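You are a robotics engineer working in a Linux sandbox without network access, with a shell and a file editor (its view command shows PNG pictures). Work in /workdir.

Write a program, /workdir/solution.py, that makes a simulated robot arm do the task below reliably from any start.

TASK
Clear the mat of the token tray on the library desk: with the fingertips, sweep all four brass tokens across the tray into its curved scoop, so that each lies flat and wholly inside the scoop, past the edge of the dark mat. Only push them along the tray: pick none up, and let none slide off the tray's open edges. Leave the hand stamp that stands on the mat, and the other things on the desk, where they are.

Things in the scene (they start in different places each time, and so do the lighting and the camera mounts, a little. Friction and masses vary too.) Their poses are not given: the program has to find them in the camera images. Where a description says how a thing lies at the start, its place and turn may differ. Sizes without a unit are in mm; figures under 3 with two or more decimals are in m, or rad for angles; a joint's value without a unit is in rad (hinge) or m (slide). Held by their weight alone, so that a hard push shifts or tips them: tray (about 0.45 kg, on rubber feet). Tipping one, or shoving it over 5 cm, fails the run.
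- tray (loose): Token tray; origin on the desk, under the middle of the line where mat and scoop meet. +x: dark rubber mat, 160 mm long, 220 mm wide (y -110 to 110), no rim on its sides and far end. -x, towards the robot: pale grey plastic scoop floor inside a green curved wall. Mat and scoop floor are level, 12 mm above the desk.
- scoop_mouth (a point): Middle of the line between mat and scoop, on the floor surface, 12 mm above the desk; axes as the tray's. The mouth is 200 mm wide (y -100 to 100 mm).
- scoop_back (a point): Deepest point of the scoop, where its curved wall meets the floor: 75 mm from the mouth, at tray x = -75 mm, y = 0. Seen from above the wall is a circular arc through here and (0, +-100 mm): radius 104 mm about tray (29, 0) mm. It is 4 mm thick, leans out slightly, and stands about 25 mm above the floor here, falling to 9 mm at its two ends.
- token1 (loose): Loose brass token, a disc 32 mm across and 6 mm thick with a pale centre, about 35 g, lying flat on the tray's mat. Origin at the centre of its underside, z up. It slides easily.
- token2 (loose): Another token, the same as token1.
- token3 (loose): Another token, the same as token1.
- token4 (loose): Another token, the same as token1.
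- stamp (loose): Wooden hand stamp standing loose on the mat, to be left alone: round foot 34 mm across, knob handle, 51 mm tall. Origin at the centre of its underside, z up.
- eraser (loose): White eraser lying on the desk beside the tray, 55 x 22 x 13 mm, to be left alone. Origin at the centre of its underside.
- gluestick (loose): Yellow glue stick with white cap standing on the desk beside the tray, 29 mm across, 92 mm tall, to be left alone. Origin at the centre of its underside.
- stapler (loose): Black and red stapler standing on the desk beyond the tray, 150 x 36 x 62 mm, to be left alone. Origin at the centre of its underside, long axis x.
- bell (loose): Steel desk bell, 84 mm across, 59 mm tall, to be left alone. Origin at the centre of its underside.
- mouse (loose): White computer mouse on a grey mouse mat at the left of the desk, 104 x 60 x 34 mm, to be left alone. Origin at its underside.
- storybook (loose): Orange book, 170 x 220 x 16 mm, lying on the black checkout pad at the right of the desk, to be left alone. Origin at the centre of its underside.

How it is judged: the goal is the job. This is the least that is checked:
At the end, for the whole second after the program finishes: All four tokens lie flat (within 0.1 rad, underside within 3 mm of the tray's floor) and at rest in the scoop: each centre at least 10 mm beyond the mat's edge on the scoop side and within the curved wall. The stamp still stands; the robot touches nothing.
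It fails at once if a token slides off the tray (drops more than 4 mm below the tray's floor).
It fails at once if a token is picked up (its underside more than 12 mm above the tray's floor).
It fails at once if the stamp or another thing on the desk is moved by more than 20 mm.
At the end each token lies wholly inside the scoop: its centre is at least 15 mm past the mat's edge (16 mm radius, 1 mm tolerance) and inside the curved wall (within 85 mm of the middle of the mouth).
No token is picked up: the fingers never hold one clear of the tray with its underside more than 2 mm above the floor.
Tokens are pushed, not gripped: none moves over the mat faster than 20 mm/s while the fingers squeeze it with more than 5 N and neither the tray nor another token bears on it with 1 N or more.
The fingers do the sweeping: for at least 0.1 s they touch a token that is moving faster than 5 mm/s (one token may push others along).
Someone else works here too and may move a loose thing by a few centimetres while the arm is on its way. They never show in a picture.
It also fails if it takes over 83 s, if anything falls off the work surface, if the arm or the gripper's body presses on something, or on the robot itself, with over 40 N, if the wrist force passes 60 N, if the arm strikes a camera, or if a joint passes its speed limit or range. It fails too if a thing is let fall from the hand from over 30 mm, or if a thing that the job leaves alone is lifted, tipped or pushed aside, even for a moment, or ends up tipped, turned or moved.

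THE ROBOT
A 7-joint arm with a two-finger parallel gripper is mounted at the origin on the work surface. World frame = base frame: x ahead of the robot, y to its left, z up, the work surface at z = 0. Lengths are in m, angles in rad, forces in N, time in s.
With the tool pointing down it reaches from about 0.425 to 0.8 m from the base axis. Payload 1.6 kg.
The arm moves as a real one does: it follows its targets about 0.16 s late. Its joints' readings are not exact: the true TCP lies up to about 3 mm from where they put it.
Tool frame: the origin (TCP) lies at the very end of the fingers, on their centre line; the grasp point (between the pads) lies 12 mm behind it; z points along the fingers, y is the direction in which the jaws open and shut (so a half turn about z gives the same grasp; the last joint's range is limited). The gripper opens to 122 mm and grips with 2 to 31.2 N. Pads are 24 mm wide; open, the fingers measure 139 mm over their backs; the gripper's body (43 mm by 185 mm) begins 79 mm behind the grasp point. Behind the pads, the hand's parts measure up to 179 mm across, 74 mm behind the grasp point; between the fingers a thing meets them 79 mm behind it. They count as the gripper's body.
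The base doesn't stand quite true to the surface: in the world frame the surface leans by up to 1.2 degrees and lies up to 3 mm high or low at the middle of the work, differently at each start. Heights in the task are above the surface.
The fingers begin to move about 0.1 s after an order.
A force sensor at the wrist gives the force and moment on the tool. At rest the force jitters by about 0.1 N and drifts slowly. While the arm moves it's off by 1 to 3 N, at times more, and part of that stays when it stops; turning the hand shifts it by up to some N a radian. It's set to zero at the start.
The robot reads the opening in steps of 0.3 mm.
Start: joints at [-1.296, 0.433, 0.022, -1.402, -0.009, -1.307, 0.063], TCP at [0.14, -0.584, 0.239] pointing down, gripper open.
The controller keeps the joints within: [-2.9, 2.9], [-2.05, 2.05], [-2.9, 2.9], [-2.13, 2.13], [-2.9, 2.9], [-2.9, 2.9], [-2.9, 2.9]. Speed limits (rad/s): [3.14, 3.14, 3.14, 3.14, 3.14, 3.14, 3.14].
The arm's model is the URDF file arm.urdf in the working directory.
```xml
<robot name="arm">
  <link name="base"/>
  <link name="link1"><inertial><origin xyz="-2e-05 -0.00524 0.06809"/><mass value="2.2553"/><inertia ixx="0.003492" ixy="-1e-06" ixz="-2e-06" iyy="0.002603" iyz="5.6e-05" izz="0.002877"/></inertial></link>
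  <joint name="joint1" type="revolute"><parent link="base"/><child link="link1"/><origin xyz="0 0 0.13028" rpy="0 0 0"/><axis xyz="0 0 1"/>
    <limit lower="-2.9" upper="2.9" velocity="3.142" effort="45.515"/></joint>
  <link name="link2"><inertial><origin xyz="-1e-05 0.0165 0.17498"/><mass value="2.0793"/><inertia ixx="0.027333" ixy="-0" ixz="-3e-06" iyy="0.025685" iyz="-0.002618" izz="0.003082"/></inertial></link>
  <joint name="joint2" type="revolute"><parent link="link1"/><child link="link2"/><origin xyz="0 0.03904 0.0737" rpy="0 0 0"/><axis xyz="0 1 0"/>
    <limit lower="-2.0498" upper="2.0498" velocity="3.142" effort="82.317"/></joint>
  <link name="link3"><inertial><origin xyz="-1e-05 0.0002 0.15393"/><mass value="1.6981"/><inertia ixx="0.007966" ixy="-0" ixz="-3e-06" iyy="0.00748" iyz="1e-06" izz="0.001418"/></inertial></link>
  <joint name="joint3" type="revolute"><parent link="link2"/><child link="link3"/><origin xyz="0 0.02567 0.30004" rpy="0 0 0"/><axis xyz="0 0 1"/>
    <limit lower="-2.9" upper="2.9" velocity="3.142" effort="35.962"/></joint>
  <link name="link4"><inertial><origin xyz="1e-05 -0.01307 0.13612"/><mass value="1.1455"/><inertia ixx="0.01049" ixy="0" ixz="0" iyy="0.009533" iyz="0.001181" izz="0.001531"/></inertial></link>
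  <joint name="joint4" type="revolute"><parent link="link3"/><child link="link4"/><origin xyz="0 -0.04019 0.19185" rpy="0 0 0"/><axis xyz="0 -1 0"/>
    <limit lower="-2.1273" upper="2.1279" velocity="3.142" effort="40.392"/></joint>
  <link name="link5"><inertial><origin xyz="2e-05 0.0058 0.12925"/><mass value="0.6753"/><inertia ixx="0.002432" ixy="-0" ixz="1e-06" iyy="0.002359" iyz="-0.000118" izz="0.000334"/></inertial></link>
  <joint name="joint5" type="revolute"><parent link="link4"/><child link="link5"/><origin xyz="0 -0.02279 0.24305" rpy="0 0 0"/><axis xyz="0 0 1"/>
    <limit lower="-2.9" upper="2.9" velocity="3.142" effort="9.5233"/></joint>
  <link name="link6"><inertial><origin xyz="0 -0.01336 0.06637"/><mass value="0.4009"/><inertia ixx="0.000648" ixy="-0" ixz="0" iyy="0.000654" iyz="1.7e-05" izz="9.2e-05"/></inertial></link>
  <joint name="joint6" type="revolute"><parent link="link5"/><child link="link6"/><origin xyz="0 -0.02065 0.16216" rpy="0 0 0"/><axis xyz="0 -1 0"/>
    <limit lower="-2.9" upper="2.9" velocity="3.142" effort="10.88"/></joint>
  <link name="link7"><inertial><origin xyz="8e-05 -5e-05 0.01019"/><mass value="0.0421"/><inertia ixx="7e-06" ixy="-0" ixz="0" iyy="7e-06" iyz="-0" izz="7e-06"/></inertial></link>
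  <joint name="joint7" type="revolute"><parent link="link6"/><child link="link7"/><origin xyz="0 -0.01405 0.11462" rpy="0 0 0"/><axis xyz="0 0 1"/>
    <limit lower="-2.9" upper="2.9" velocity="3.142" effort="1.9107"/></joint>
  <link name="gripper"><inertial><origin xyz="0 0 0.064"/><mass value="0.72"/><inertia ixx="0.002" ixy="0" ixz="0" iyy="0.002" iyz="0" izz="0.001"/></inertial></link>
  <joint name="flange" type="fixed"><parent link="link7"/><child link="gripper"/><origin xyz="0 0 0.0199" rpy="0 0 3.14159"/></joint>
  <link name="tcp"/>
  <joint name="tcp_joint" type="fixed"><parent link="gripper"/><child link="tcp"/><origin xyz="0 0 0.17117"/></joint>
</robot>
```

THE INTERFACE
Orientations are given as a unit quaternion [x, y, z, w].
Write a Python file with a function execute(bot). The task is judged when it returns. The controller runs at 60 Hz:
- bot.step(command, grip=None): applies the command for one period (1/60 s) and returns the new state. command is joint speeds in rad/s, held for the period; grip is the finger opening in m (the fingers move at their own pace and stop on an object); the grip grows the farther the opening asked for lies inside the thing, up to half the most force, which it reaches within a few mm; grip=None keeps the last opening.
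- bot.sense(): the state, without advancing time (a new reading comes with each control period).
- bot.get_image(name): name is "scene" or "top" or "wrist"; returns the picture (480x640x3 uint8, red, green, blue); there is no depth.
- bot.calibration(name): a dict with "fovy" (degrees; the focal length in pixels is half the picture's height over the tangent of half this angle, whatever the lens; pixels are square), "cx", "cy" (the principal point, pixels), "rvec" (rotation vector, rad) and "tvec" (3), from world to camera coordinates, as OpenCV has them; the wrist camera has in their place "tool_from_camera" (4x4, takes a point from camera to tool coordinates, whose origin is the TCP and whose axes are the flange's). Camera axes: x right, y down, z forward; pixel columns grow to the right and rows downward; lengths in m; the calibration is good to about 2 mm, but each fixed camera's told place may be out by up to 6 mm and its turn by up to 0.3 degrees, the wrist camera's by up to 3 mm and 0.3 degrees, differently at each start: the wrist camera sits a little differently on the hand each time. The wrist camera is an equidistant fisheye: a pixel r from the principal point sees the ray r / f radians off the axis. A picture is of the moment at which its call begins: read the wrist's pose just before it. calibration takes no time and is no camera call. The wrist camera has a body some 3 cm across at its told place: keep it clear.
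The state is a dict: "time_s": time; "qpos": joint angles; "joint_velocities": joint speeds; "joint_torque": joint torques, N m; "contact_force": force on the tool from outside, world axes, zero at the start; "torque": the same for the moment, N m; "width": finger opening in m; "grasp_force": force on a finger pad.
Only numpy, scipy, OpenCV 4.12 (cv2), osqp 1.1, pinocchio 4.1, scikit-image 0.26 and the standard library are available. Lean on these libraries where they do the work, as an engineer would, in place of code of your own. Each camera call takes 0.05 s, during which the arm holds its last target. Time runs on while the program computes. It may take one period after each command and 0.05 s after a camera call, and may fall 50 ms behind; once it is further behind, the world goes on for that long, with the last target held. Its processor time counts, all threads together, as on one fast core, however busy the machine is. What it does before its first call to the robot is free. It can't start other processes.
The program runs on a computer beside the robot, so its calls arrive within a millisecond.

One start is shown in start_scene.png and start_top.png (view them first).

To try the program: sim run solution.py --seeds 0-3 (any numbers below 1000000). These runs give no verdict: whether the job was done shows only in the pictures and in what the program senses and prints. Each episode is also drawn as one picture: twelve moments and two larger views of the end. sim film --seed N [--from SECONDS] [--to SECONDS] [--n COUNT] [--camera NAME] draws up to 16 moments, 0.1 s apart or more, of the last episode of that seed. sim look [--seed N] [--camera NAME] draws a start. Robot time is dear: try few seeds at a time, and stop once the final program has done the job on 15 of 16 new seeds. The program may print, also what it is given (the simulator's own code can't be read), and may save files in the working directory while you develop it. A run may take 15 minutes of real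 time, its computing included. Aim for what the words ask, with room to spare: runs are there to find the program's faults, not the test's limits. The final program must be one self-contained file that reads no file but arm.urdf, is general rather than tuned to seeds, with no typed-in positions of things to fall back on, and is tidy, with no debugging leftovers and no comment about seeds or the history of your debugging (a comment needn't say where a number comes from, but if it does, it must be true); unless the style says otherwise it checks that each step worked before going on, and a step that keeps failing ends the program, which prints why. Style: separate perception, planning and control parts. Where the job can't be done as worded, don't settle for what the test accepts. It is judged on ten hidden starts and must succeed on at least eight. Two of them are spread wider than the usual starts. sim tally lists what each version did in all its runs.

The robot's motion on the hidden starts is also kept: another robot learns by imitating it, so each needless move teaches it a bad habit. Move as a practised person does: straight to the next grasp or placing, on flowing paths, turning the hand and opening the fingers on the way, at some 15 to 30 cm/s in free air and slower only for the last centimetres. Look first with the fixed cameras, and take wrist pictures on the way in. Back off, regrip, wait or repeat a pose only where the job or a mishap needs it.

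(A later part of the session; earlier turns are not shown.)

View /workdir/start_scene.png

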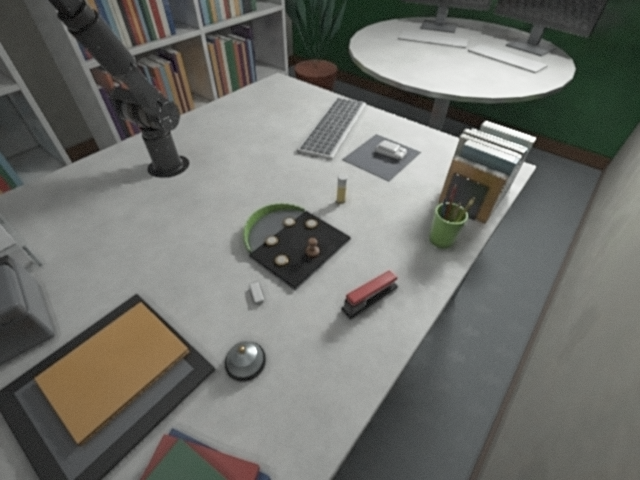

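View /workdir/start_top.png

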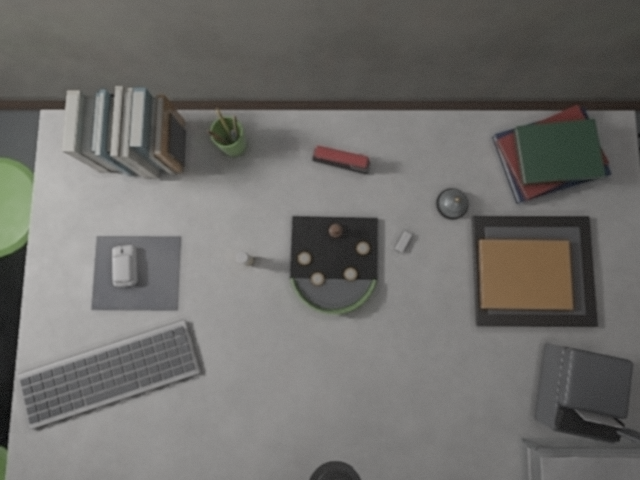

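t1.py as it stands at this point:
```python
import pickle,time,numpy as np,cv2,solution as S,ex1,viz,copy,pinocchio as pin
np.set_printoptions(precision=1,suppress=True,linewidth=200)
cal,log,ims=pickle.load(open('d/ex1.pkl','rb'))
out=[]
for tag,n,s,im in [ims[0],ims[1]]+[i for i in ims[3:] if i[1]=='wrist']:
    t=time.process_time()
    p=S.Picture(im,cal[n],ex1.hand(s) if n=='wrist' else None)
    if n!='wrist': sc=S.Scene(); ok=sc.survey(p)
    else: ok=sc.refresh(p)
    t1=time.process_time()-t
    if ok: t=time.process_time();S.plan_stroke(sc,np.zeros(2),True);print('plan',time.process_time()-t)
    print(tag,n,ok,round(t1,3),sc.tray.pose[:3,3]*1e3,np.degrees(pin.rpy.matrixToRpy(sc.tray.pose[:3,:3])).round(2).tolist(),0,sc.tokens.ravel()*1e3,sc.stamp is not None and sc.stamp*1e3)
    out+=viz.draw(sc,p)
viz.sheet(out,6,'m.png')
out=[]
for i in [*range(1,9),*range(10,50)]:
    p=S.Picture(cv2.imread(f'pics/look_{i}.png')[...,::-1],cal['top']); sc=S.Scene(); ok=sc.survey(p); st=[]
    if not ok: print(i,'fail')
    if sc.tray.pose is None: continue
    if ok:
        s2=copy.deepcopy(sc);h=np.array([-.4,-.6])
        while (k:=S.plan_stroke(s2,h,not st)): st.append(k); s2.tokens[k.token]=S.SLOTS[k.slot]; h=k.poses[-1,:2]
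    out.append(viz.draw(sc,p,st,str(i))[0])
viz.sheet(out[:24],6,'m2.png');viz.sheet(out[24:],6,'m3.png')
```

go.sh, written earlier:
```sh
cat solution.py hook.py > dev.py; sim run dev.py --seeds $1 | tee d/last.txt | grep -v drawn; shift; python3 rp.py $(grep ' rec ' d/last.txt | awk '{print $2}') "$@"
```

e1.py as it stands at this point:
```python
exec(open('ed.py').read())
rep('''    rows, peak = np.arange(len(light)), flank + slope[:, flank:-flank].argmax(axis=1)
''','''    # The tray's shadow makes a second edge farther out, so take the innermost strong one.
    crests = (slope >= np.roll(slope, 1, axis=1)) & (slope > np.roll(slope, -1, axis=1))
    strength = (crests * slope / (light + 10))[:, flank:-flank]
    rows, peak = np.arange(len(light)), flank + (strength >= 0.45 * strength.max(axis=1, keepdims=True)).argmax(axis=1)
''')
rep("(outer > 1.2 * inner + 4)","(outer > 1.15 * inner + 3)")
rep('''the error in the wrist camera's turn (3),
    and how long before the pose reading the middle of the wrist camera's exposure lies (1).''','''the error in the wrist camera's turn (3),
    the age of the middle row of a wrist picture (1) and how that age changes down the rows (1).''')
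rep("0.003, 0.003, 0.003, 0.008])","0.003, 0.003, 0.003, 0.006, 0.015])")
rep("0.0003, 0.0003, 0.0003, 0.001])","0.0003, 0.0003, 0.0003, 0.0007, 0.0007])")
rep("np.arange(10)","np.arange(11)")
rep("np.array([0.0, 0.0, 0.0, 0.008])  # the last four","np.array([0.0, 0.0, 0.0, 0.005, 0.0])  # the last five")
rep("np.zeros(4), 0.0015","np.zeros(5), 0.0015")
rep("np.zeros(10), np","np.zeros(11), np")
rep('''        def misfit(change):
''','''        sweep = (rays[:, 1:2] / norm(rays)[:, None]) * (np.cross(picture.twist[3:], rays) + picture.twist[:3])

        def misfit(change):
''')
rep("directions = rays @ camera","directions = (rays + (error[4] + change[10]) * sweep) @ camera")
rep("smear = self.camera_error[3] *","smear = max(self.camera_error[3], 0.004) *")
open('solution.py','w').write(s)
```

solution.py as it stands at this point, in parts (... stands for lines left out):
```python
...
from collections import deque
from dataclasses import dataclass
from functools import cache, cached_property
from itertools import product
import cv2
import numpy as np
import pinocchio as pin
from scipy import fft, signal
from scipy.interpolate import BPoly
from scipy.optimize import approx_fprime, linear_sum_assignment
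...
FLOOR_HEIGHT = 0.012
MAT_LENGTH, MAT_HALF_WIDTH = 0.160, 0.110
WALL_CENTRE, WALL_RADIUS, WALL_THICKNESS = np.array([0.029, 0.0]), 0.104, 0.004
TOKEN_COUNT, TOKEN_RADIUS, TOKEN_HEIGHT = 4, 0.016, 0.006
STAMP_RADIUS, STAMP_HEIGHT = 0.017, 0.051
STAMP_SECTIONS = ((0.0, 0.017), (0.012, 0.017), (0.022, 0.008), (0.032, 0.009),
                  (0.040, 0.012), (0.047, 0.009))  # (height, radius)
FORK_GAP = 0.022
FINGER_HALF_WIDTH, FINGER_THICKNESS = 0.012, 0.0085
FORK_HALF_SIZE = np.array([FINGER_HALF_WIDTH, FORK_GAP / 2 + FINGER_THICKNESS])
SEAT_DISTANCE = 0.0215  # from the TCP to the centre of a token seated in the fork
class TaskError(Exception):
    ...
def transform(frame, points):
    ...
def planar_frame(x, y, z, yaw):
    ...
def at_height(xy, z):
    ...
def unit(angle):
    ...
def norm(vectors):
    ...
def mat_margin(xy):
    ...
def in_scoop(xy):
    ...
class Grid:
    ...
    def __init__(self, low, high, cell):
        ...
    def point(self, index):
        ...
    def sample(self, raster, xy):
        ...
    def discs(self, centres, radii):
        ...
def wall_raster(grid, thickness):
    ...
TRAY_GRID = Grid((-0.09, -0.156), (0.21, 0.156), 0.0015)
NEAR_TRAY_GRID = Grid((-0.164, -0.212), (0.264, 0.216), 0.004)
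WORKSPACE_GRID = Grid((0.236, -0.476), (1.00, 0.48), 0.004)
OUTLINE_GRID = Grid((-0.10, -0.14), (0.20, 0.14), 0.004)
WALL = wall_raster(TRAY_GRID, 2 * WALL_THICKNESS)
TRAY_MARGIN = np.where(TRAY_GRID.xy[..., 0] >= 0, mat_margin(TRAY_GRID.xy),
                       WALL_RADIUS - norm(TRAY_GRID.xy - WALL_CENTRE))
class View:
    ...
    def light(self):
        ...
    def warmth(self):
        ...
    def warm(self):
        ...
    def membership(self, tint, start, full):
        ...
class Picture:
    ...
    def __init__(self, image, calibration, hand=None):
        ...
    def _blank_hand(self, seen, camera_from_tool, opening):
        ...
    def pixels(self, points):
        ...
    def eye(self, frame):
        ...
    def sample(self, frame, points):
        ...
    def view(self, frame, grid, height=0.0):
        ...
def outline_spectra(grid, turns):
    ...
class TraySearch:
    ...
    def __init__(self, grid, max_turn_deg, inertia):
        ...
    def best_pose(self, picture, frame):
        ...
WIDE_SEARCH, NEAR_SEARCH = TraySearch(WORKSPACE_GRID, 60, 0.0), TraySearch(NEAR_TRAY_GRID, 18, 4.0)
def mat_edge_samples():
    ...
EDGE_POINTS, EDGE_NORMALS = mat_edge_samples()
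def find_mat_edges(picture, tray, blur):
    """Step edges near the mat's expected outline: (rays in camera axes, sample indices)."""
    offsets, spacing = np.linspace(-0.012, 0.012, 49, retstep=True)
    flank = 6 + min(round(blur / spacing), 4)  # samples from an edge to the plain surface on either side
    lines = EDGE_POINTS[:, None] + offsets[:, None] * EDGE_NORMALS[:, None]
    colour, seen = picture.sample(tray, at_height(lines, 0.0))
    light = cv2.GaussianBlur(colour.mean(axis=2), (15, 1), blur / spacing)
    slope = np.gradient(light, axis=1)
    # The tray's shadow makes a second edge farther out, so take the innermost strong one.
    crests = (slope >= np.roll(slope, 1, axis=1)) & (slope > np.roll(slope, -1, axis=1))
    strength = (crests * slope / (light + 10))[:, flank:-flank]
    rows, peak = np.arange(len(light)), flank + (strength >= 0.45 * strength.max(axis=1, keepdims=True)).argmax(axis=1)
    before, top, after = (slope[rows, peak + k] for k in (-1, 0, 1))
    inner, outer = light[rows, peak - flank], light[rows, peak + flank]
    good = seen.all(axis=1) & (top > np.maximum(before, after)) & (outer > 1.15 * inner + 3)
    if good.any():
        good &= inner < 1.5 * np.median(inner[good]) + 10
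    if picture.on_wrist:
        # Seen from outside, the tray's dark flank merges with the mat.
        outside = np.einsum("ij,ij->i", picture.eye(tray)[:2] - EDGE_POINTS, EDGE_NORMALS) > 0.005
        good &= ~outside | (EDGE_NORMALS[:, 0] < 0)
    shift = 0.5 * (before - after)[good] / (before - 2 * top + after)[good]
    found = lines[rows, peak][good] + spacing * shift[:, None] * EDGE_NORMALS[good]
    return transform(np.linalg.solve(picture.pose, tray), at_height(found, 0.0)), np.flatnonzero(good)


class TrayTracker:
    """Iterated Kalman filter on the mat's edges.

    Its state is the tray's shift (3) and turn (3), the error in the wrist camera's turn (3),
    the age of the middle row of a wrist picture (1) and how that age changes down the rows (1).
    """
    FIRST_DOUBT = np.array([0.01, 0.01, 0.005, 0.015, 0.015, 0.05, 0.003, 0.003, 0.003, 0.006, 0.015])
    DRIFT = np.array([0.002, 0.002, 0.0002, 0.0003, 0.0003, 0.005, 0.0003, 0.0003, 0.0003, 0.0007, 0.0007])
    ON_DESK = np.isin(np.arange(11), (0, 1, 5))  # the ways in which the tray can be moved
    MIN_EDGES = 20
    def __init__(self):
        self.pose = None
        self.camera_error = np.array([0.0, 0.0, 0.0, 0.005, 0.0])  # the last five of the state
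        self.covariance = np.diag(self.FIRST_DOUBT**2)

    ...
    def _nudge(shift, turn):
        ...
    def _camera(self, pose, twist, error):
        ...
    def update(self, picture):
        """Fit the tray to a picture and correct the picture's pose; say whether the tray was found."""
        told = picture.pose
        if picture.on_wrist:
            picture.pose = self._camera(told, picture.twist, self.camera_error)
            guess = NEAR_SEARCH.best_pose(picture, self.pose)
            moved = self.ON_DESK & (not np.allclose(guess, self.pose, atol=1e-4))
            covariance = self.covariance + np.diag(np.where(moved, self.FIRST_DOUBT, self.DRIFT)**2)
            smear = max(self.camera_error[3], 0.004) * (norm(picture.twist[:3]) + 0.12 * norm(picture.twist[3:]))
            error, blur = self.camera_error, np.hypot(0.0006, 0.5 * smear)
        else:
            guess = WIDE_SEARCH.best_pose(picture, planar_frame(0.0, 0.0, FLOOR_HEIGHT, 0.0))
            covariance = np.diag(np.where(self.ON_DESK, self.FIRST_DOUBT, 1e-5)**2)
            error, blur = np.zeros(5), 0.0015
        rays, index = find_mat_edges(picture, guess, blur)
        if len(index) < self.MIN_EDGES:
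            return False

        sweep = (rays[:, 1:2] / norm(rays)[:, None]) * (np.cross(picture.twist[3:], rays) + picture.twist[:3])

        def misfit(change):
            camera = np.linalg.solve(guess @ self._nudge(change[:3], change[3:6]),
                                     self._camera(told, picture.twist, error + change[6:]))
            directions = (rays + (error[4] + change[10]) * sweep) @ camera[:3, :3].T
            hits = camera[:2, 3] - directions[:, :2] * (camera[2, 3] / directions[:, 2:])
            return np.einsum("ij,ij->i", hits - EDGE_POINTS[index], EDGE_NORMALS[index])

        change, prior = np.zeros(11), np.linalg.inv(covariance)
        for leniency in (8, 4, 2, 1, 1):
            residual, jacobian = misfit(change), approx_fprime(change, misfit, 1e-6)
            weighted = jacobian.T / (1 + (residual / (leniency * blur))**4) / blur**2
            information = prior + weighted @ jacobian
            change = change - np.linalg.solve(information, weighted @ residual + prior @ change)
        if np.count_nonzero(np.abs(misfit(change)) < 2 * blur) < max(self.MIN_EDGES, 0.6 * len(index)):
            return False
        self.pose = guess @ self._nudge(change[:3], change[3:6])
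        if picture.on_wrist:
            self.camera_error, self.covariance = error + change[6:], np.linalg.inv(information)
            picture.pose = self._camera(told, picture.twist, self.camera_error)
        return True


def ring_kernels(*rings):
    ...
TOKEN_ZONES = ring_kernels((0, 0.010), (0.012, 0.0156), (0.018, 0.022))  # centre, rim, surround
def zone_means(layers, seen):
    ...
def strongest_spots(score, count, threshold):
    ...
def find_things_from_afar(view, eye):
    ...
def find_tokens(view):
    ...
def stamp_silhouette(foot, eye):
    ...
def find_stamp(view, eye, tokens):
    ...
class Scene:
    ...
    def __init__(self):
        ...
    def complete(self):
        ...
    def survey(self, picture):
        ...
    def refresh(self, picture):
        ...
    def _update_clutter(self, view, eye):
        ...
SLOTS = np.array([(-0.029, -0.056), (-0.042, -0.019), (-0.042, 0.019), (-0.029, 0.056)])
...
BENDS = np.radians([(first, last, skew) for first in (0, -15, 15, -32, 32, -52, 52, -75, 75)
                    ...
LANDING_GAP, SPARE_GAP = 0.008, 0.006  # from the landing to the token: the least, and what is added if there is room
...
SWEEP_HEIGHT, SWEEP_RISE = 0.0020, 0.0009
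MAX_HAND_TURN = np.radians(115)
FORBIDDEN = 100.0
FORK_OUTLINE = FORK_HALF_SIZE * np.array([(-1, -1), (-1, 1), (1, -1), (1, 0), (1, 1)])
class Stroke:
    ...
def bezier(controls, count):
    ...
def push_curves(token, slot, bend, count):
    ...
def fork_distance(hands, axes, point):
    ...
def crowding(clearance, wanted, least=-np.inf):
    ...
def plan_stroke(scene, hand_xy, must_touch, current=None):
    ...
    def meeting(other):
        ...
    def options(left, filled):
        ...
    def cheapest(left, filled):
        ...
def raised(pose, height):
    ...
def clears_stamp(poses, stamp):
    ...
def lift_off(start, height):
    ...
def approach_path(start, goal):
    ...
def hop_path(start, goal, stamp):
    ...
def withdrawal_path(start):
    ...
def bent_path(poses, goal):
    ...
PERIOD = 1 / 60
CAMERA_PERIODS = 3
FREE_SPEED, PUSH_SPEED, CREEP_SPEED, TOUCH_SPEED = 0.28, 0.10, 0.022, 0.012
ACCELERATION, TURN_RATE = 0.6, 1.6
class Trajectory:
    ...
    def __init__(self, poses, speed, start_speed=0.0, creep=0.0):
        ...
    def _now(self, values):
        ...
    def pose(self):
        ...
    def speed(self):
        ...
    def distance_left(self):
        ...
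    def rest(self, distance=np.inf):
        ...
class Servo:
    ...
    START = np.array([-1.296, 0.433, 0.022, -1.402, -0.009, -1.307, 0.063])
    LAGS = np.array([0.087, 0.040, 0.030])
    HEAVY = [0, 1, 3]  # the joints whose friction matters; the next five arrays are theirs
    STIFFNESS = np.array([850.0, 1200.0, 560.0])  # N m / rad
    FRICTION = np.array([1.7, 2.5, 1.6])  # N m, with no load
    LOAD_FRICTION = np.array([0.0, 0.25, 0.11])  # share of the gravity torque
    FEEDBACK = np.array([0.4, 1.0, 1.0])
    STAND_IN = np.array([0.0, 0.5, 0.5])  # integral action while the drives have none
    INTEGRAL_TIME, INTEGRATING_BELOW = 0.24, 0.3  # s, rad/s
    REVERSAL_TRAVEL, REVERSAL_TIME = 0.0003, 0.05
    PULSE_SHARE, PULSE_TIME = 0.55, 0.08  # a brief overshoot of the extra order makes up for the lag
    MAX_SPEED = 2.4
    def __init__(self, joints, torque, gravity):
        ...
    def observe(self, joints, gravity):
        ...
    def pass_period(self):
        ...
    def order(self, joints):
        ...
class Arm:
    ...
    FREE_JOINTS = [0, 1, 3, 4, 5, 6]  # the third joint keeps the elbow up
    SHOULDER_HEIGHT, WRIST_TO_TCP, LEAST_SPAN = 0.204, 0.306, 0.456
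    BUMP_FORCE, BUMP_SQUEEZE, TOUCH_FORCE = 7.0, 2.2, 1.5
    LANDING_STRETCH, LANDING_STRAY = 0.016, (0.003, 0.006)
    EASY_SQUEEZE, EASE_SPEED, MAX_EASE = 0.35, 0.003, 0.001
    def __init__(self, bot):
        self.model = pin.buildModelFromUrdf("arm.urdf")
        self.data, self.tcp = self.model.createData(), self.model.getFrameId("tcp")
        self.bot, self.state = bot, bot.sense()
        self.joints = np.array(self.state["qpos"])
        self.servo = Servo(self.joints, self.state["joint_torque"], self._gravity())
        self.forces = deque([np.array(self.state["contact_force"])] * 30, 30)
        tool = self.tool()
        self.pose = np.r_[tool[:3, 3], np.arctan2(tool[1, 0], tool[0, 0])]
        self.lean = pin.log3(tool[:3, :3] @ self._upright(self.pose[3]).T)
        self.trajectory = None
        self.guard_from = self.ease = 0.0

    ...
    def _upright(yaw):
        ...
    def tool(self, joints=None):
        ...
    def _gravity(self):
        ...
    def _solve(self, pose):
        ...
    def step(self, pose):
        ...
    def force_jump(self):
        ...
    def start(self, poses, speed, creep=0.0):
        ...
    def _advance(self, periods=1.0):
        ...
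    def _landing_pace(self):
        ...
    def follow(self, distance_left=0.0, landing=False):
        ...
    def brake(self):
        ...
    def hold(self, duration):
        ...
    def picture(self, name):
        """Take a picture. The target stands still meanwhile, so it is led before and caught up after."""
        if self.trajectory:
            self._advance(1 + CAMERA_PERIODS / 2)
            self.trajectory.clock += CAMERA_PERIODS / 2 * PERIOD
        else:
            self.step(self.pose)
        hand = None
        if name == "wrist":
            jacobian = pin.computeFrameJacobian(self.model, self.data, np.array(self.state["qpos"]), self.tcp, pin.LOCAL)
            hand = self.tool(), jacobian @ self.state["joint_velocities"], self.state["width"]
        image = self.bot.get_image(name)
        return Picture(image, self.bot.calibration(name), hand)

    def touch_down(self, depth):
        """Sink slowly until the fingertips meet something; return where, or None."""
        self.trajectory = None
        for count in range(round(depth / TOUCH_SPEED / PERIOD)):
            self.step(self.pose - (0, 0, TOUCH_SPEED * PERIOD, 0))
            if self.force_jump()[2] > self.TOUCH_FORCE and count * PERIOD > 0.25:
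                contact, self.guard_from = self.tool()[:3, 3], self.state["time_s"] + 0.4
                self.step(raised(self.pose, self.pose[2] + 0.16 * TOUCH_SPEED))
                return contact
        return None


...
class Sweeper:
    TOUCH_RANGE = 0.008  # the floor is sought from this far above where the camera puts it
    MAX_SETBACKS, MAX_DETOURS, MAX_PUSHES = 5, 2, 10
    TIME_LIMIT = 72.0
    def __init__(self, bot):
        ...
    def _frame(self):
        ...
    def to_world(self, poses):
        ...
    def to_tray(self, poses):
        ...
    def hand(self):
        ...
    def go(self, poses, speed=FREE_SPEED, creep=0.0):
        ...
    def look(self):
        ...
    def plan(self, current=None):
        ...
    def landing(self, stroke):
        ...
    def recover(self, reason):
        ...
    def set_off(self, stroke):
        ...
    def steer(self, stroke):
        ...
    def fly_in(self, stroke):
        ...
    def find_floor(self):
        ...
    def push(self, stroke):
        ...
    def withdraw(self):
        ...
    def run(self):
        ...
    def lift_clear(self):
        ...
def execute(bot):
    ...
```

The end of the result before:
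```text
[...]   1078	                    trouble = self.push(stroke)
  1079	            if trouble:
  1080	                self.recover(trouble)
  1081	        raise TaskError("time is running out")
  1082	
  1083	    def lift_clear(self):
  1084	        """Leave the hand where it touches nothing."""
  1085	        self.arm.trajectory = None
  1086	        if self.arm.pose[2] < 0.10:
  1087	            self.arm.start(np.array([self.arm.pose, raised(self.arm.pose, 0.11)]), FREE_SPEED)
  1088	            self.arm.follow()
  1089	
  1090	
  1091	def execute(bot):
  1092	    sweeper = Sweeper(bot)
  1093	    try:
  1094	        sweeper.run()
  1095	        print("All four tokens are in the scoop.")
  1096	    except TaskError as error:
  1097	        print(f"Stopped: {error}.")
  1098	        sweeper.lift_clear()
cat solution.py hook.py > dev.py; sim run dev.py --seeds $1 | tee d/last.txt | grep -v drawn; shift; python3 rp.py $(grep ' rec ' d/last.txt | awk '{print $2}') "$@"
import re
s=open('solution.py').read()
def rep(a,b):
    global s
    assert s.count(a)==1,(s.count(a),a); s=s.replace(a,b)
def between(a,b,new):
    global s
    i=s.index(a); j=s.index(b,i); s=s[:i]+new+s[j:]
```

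```bash
cd /workdir && cp solution.py d/before_rs.py && cat > e1.py <<'EOF'
exec(open('ed.py').read())
rep('''the error in the wrist camera's turn (3),
    the age of the middle row of a wrist picture (1) and how that age changes down the rows (1).''','''the error in the wrist camera's turn (3)
    and the age of a wrist picture (1).''')
rep("0.003, 0.006, 0.015])","0.003, 0.006])")
rep("0.0003, 0.0007, 0.0007])","0.0003, 0.0007])")
rep("np.arange(11)","np.arange(10)")
rep("np.array([0.0, 0.0, 0.0, 0.005, 0.0])  # the last five","np.array([0.0, 0.0, 0.0, 0.005])  # the last four")
rep("np.zeros(5), 0.0015","np.zeros(4), 0.0015")
rep('''        sweep = (rays[:, 1:2] / norm(rays)[:, None]) * (np.cross(picture.twist[3:], rays) + picture.twist[:3])

''','')
rep("(rays + (error[4] + change[10]) * sweep) @","rays @")
rep("np.zeros(11)","np.zeros(10)")
rep("self.pose[2] + 0.16 * TOUCH_SPEED","self.pose[2] + Servo.LAGS.sum() * TOUCH_SPEED")
rep('''            jacobian = pin.computeFrameJacobian(self.model, self.data, np.array(self.state["qpos"]), self.tcp, pin.LOCAL)
''','''            joints = np.array(self.state["qpos"])
            jacobian = pin.computeFrameJacobian(self.model, self.data, joints, self.tcp, pin.LOCAL)
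''')
open('solution.py','w').write(s)
EOF
python3 e1.py; awk 'length>120{print NR": "length}' solution.py; sed -n 762,828p solution.py; python3 t1.py | tail -3; bash go.sh 100
```

```text
        before = self.stages.copy()
        for stage, lag in enumerate(self.LAGS, 1):
            self.stages[stage] += (self.stages[stage - 1] - self.stages[stage]) * PERIOD / (lag + PERIOD)
        travel = self.stages - before
        if np.abs(travel[-2]).max() < self.INTEGRATING_BELOW * PERIOD:
            self.extra -= (self.extra + self.pulse) * PERIOD / self.INTEGRAL_TIME
        else:
            self.extra += self.STAND_IN * self.error * PERIOD / self.INTEGRAL_TIME
        most = 2 * PERIOD / self.REVERSAL_TIME
        sliding = np.clip(self.sliding + np.clip(travel[1, self.HEAVY] / self.REVERSAL_TRAVEL, -most, most), -1, 1)
        change = (sliding - self.sliding) * self.friction / self.STIFFNESS
        self.sliding = sliding
        self.extra += change
        self.pulse += self.PULSE_SHARE * change - self.pulse * PERIOD / self.PULSE_TIME

    def order(self, joints):
        """The joint speeds to order for the next period."""
        self.stages[0] = joints
        self.pass_period()
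        gap = joints - self.target
        gap[self.HEAVY] += self.extra + self.pulse + self.FEEDBACK * self.error
        speeds = np.clip(gap / PERIOD, -self.MAX_SPEED, self.MAX_SPEED)
        self.target += speeds * PERIOD
        return speeds


class Arm:
    """Streams hand poses to the joints and watches the wrist force."""
    FREE_JOINTS = [0, 1, 3, 4, 5, 6]  # the third joint keeps the elbow up
    SHOULDER_HEIGHT, WRIST_TO_TCP, LEAST_SPAN = 0.204, 0.306, 0.456
    BUMP_FORCE, BUMP_SQUEEZE, TOUCH_FORCE = 7.0, 2.2, 1.5
    LANDING_STRETCH, LANDING_STRAY = 0.016, (0.003, 0.006)
    EASY_SQUEEZE, EASE_SPEED, MAX_EASE = 0.35, 0.003, 0.001

    def __init__(self, bot):
        self.model = pin.buildModelFromUrdf("arm.urdf")
        self.data, self.tcp = self.model.createData(), self.model.getFrameId("tcp")
        self.bot, self.state = bot, bot.sense()
        self.joints = np.array(self.state["qpos"])
        self.servo = Servo(self.joints, self.state["joint_torque"], self._gravity())
        self.forces = deque([np.array(self.state["contact_force"])] * 30, 30)
        tool = self.tool()
        self.pose = np.r_[tool[:3, 3], np.arctan2(tool[1, 0], tool[0, 0])]
        self.lean = pin.log3(tool[:3, :3] @ self._upright(self.pose[3]).T)
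        self.trajectory = None
        self.guard_from = self.ease = 0.0

    @staticmethod
    def _upright(yaw):
        return pin.rpy.rpyToMatrix(np.pi, 0.0, yaw)

    def tool(self, joints=None):
        pin.framesForwardKinematics(self.model, self.data, np.array(self.state["qpos"] if joints is None else joints))
        return self.data.oMf[self.tcp].homogeneous

    def _gravity(self):
        return pin.computeGeneralizedGravity(self.model, self.data, self.joints).copy()

    def _solve(self, pose):
        # Too near the base for the elbow to fold, the hand leans its wrist outwards.
        radius = norm(pose[:2])
        span = np.hypot(radius, pose[2] + self.WRIST_TO_TCP - self.SHOULDER_HEIGHT)
        tilt = max(self.LEAST_SPAN - span, 0) / self.WRIST_TO_TCP
        rotation = pin.exp3(self.lean + tilt * np.array([-pose[1], pose[0], 0]) / radius) @ self._upright(pose[3])
        position = pose[:3] + (0, 0, tilt * FINGER_HALF_WIDTH)
        joints = self.joints.copy()
        for _ in range(3):
c wrist True 0.032 [548.1 -38.6  10.2] [0.78, -0.04, -19.14] 0 [113.1   0.   53.7   9.4 108.2  71.6   9.9 -56.1] [113.8 -75.1]
plan 0.014675626000000275
d wrist True 0.027 [554.5 -39.4  10.2] [0.84, -0.02, -19.08] 0 [112.6   0.2  53.    9.5 107.8  71.4   9.8 -55.8] [113.8 -73.6]
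seed 100: ran (16.06 s, 0.06 s of it while the program computed)
  peaks (forces smoothed over 0.04 s; joint_speed as a share of its limit): {'wrist_N': 2.87, 'joint_speed': 0.47}
  printed:
    All four tokens are in the scoop.
    rec 21697
1 run
== 21697
 1.98 wrist True True hand [ -10.  -232.8  188.4] tray [548.  -82.7  13. ] [-0.14, 0.36, -21.41] cam [ 0.3 -0.1 -0.   5. ] tok [ 35.1 -55.7 123.5 -61.4  77.   59.2   3.3  39.2] st [124.6  10.5] mv [ 2.2  4.8 10.8]
 5.62 wrist True True hand [-19.5 -25.6   6.8] tray [544.1 -81.5  13.1] [-0.14, 0.31, -21.56] cam [-0.5  0.1 -0.4  9.3] tok [-43.8 -15.4 122.7 -62.5  77.2  57.4   3.4  37.4] st [126.3   7.5] mv [4.  3.5 1.5]
 7.69 wrist True True hand [-19.2  28.3   6.7] tray [543.3 -82.3  13.1] [-0.06, 0.3, -21.51] cam [-0.6 -0.1 -0.6  9. ] tok [-44.2 -14.3 123.7 -63.7  77.3  57.3 -42.1  18.3] st [125.8   4.6] mv [2.3 5.9 1. ]
stalls [(1.98, 0.12)] t0 0.02 floor 0.2 final [-43.7 -15.1 -31.3 -56.3 -29.9  57.6 -42.7  18.8]
plans [(0, 1, 0), (0, 1, 0), (0, 1, 0), (0, 1, 0), (3, 2, 0), (3, 2, 0), (3, 2, 0), (2, 3, 0), (2, 3, 0), (2, 3, 0), (1, 0, 0), (1, 0, 0), (1, 0, 0)]
  push 4.04-5.39 z 1.2..3.4 Fptp [1.5 1.4 1.5] grasp 0.2 lat 3.8
  push 6.51-7.46 z 0.9..3.1 Fptp [1.3 1.2 1.2] grasp 0.1 lat 3.7
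  push 8.62-10.14 z 0.9..3.1 Fptp [1.6 1.2 1.9] grasp 0.1 lat 3.6
  push 11.66-13.66 z 1.1..3.1 Fptp [1.4 1.9 1.4] grasp 0.1 lat 2.6
```

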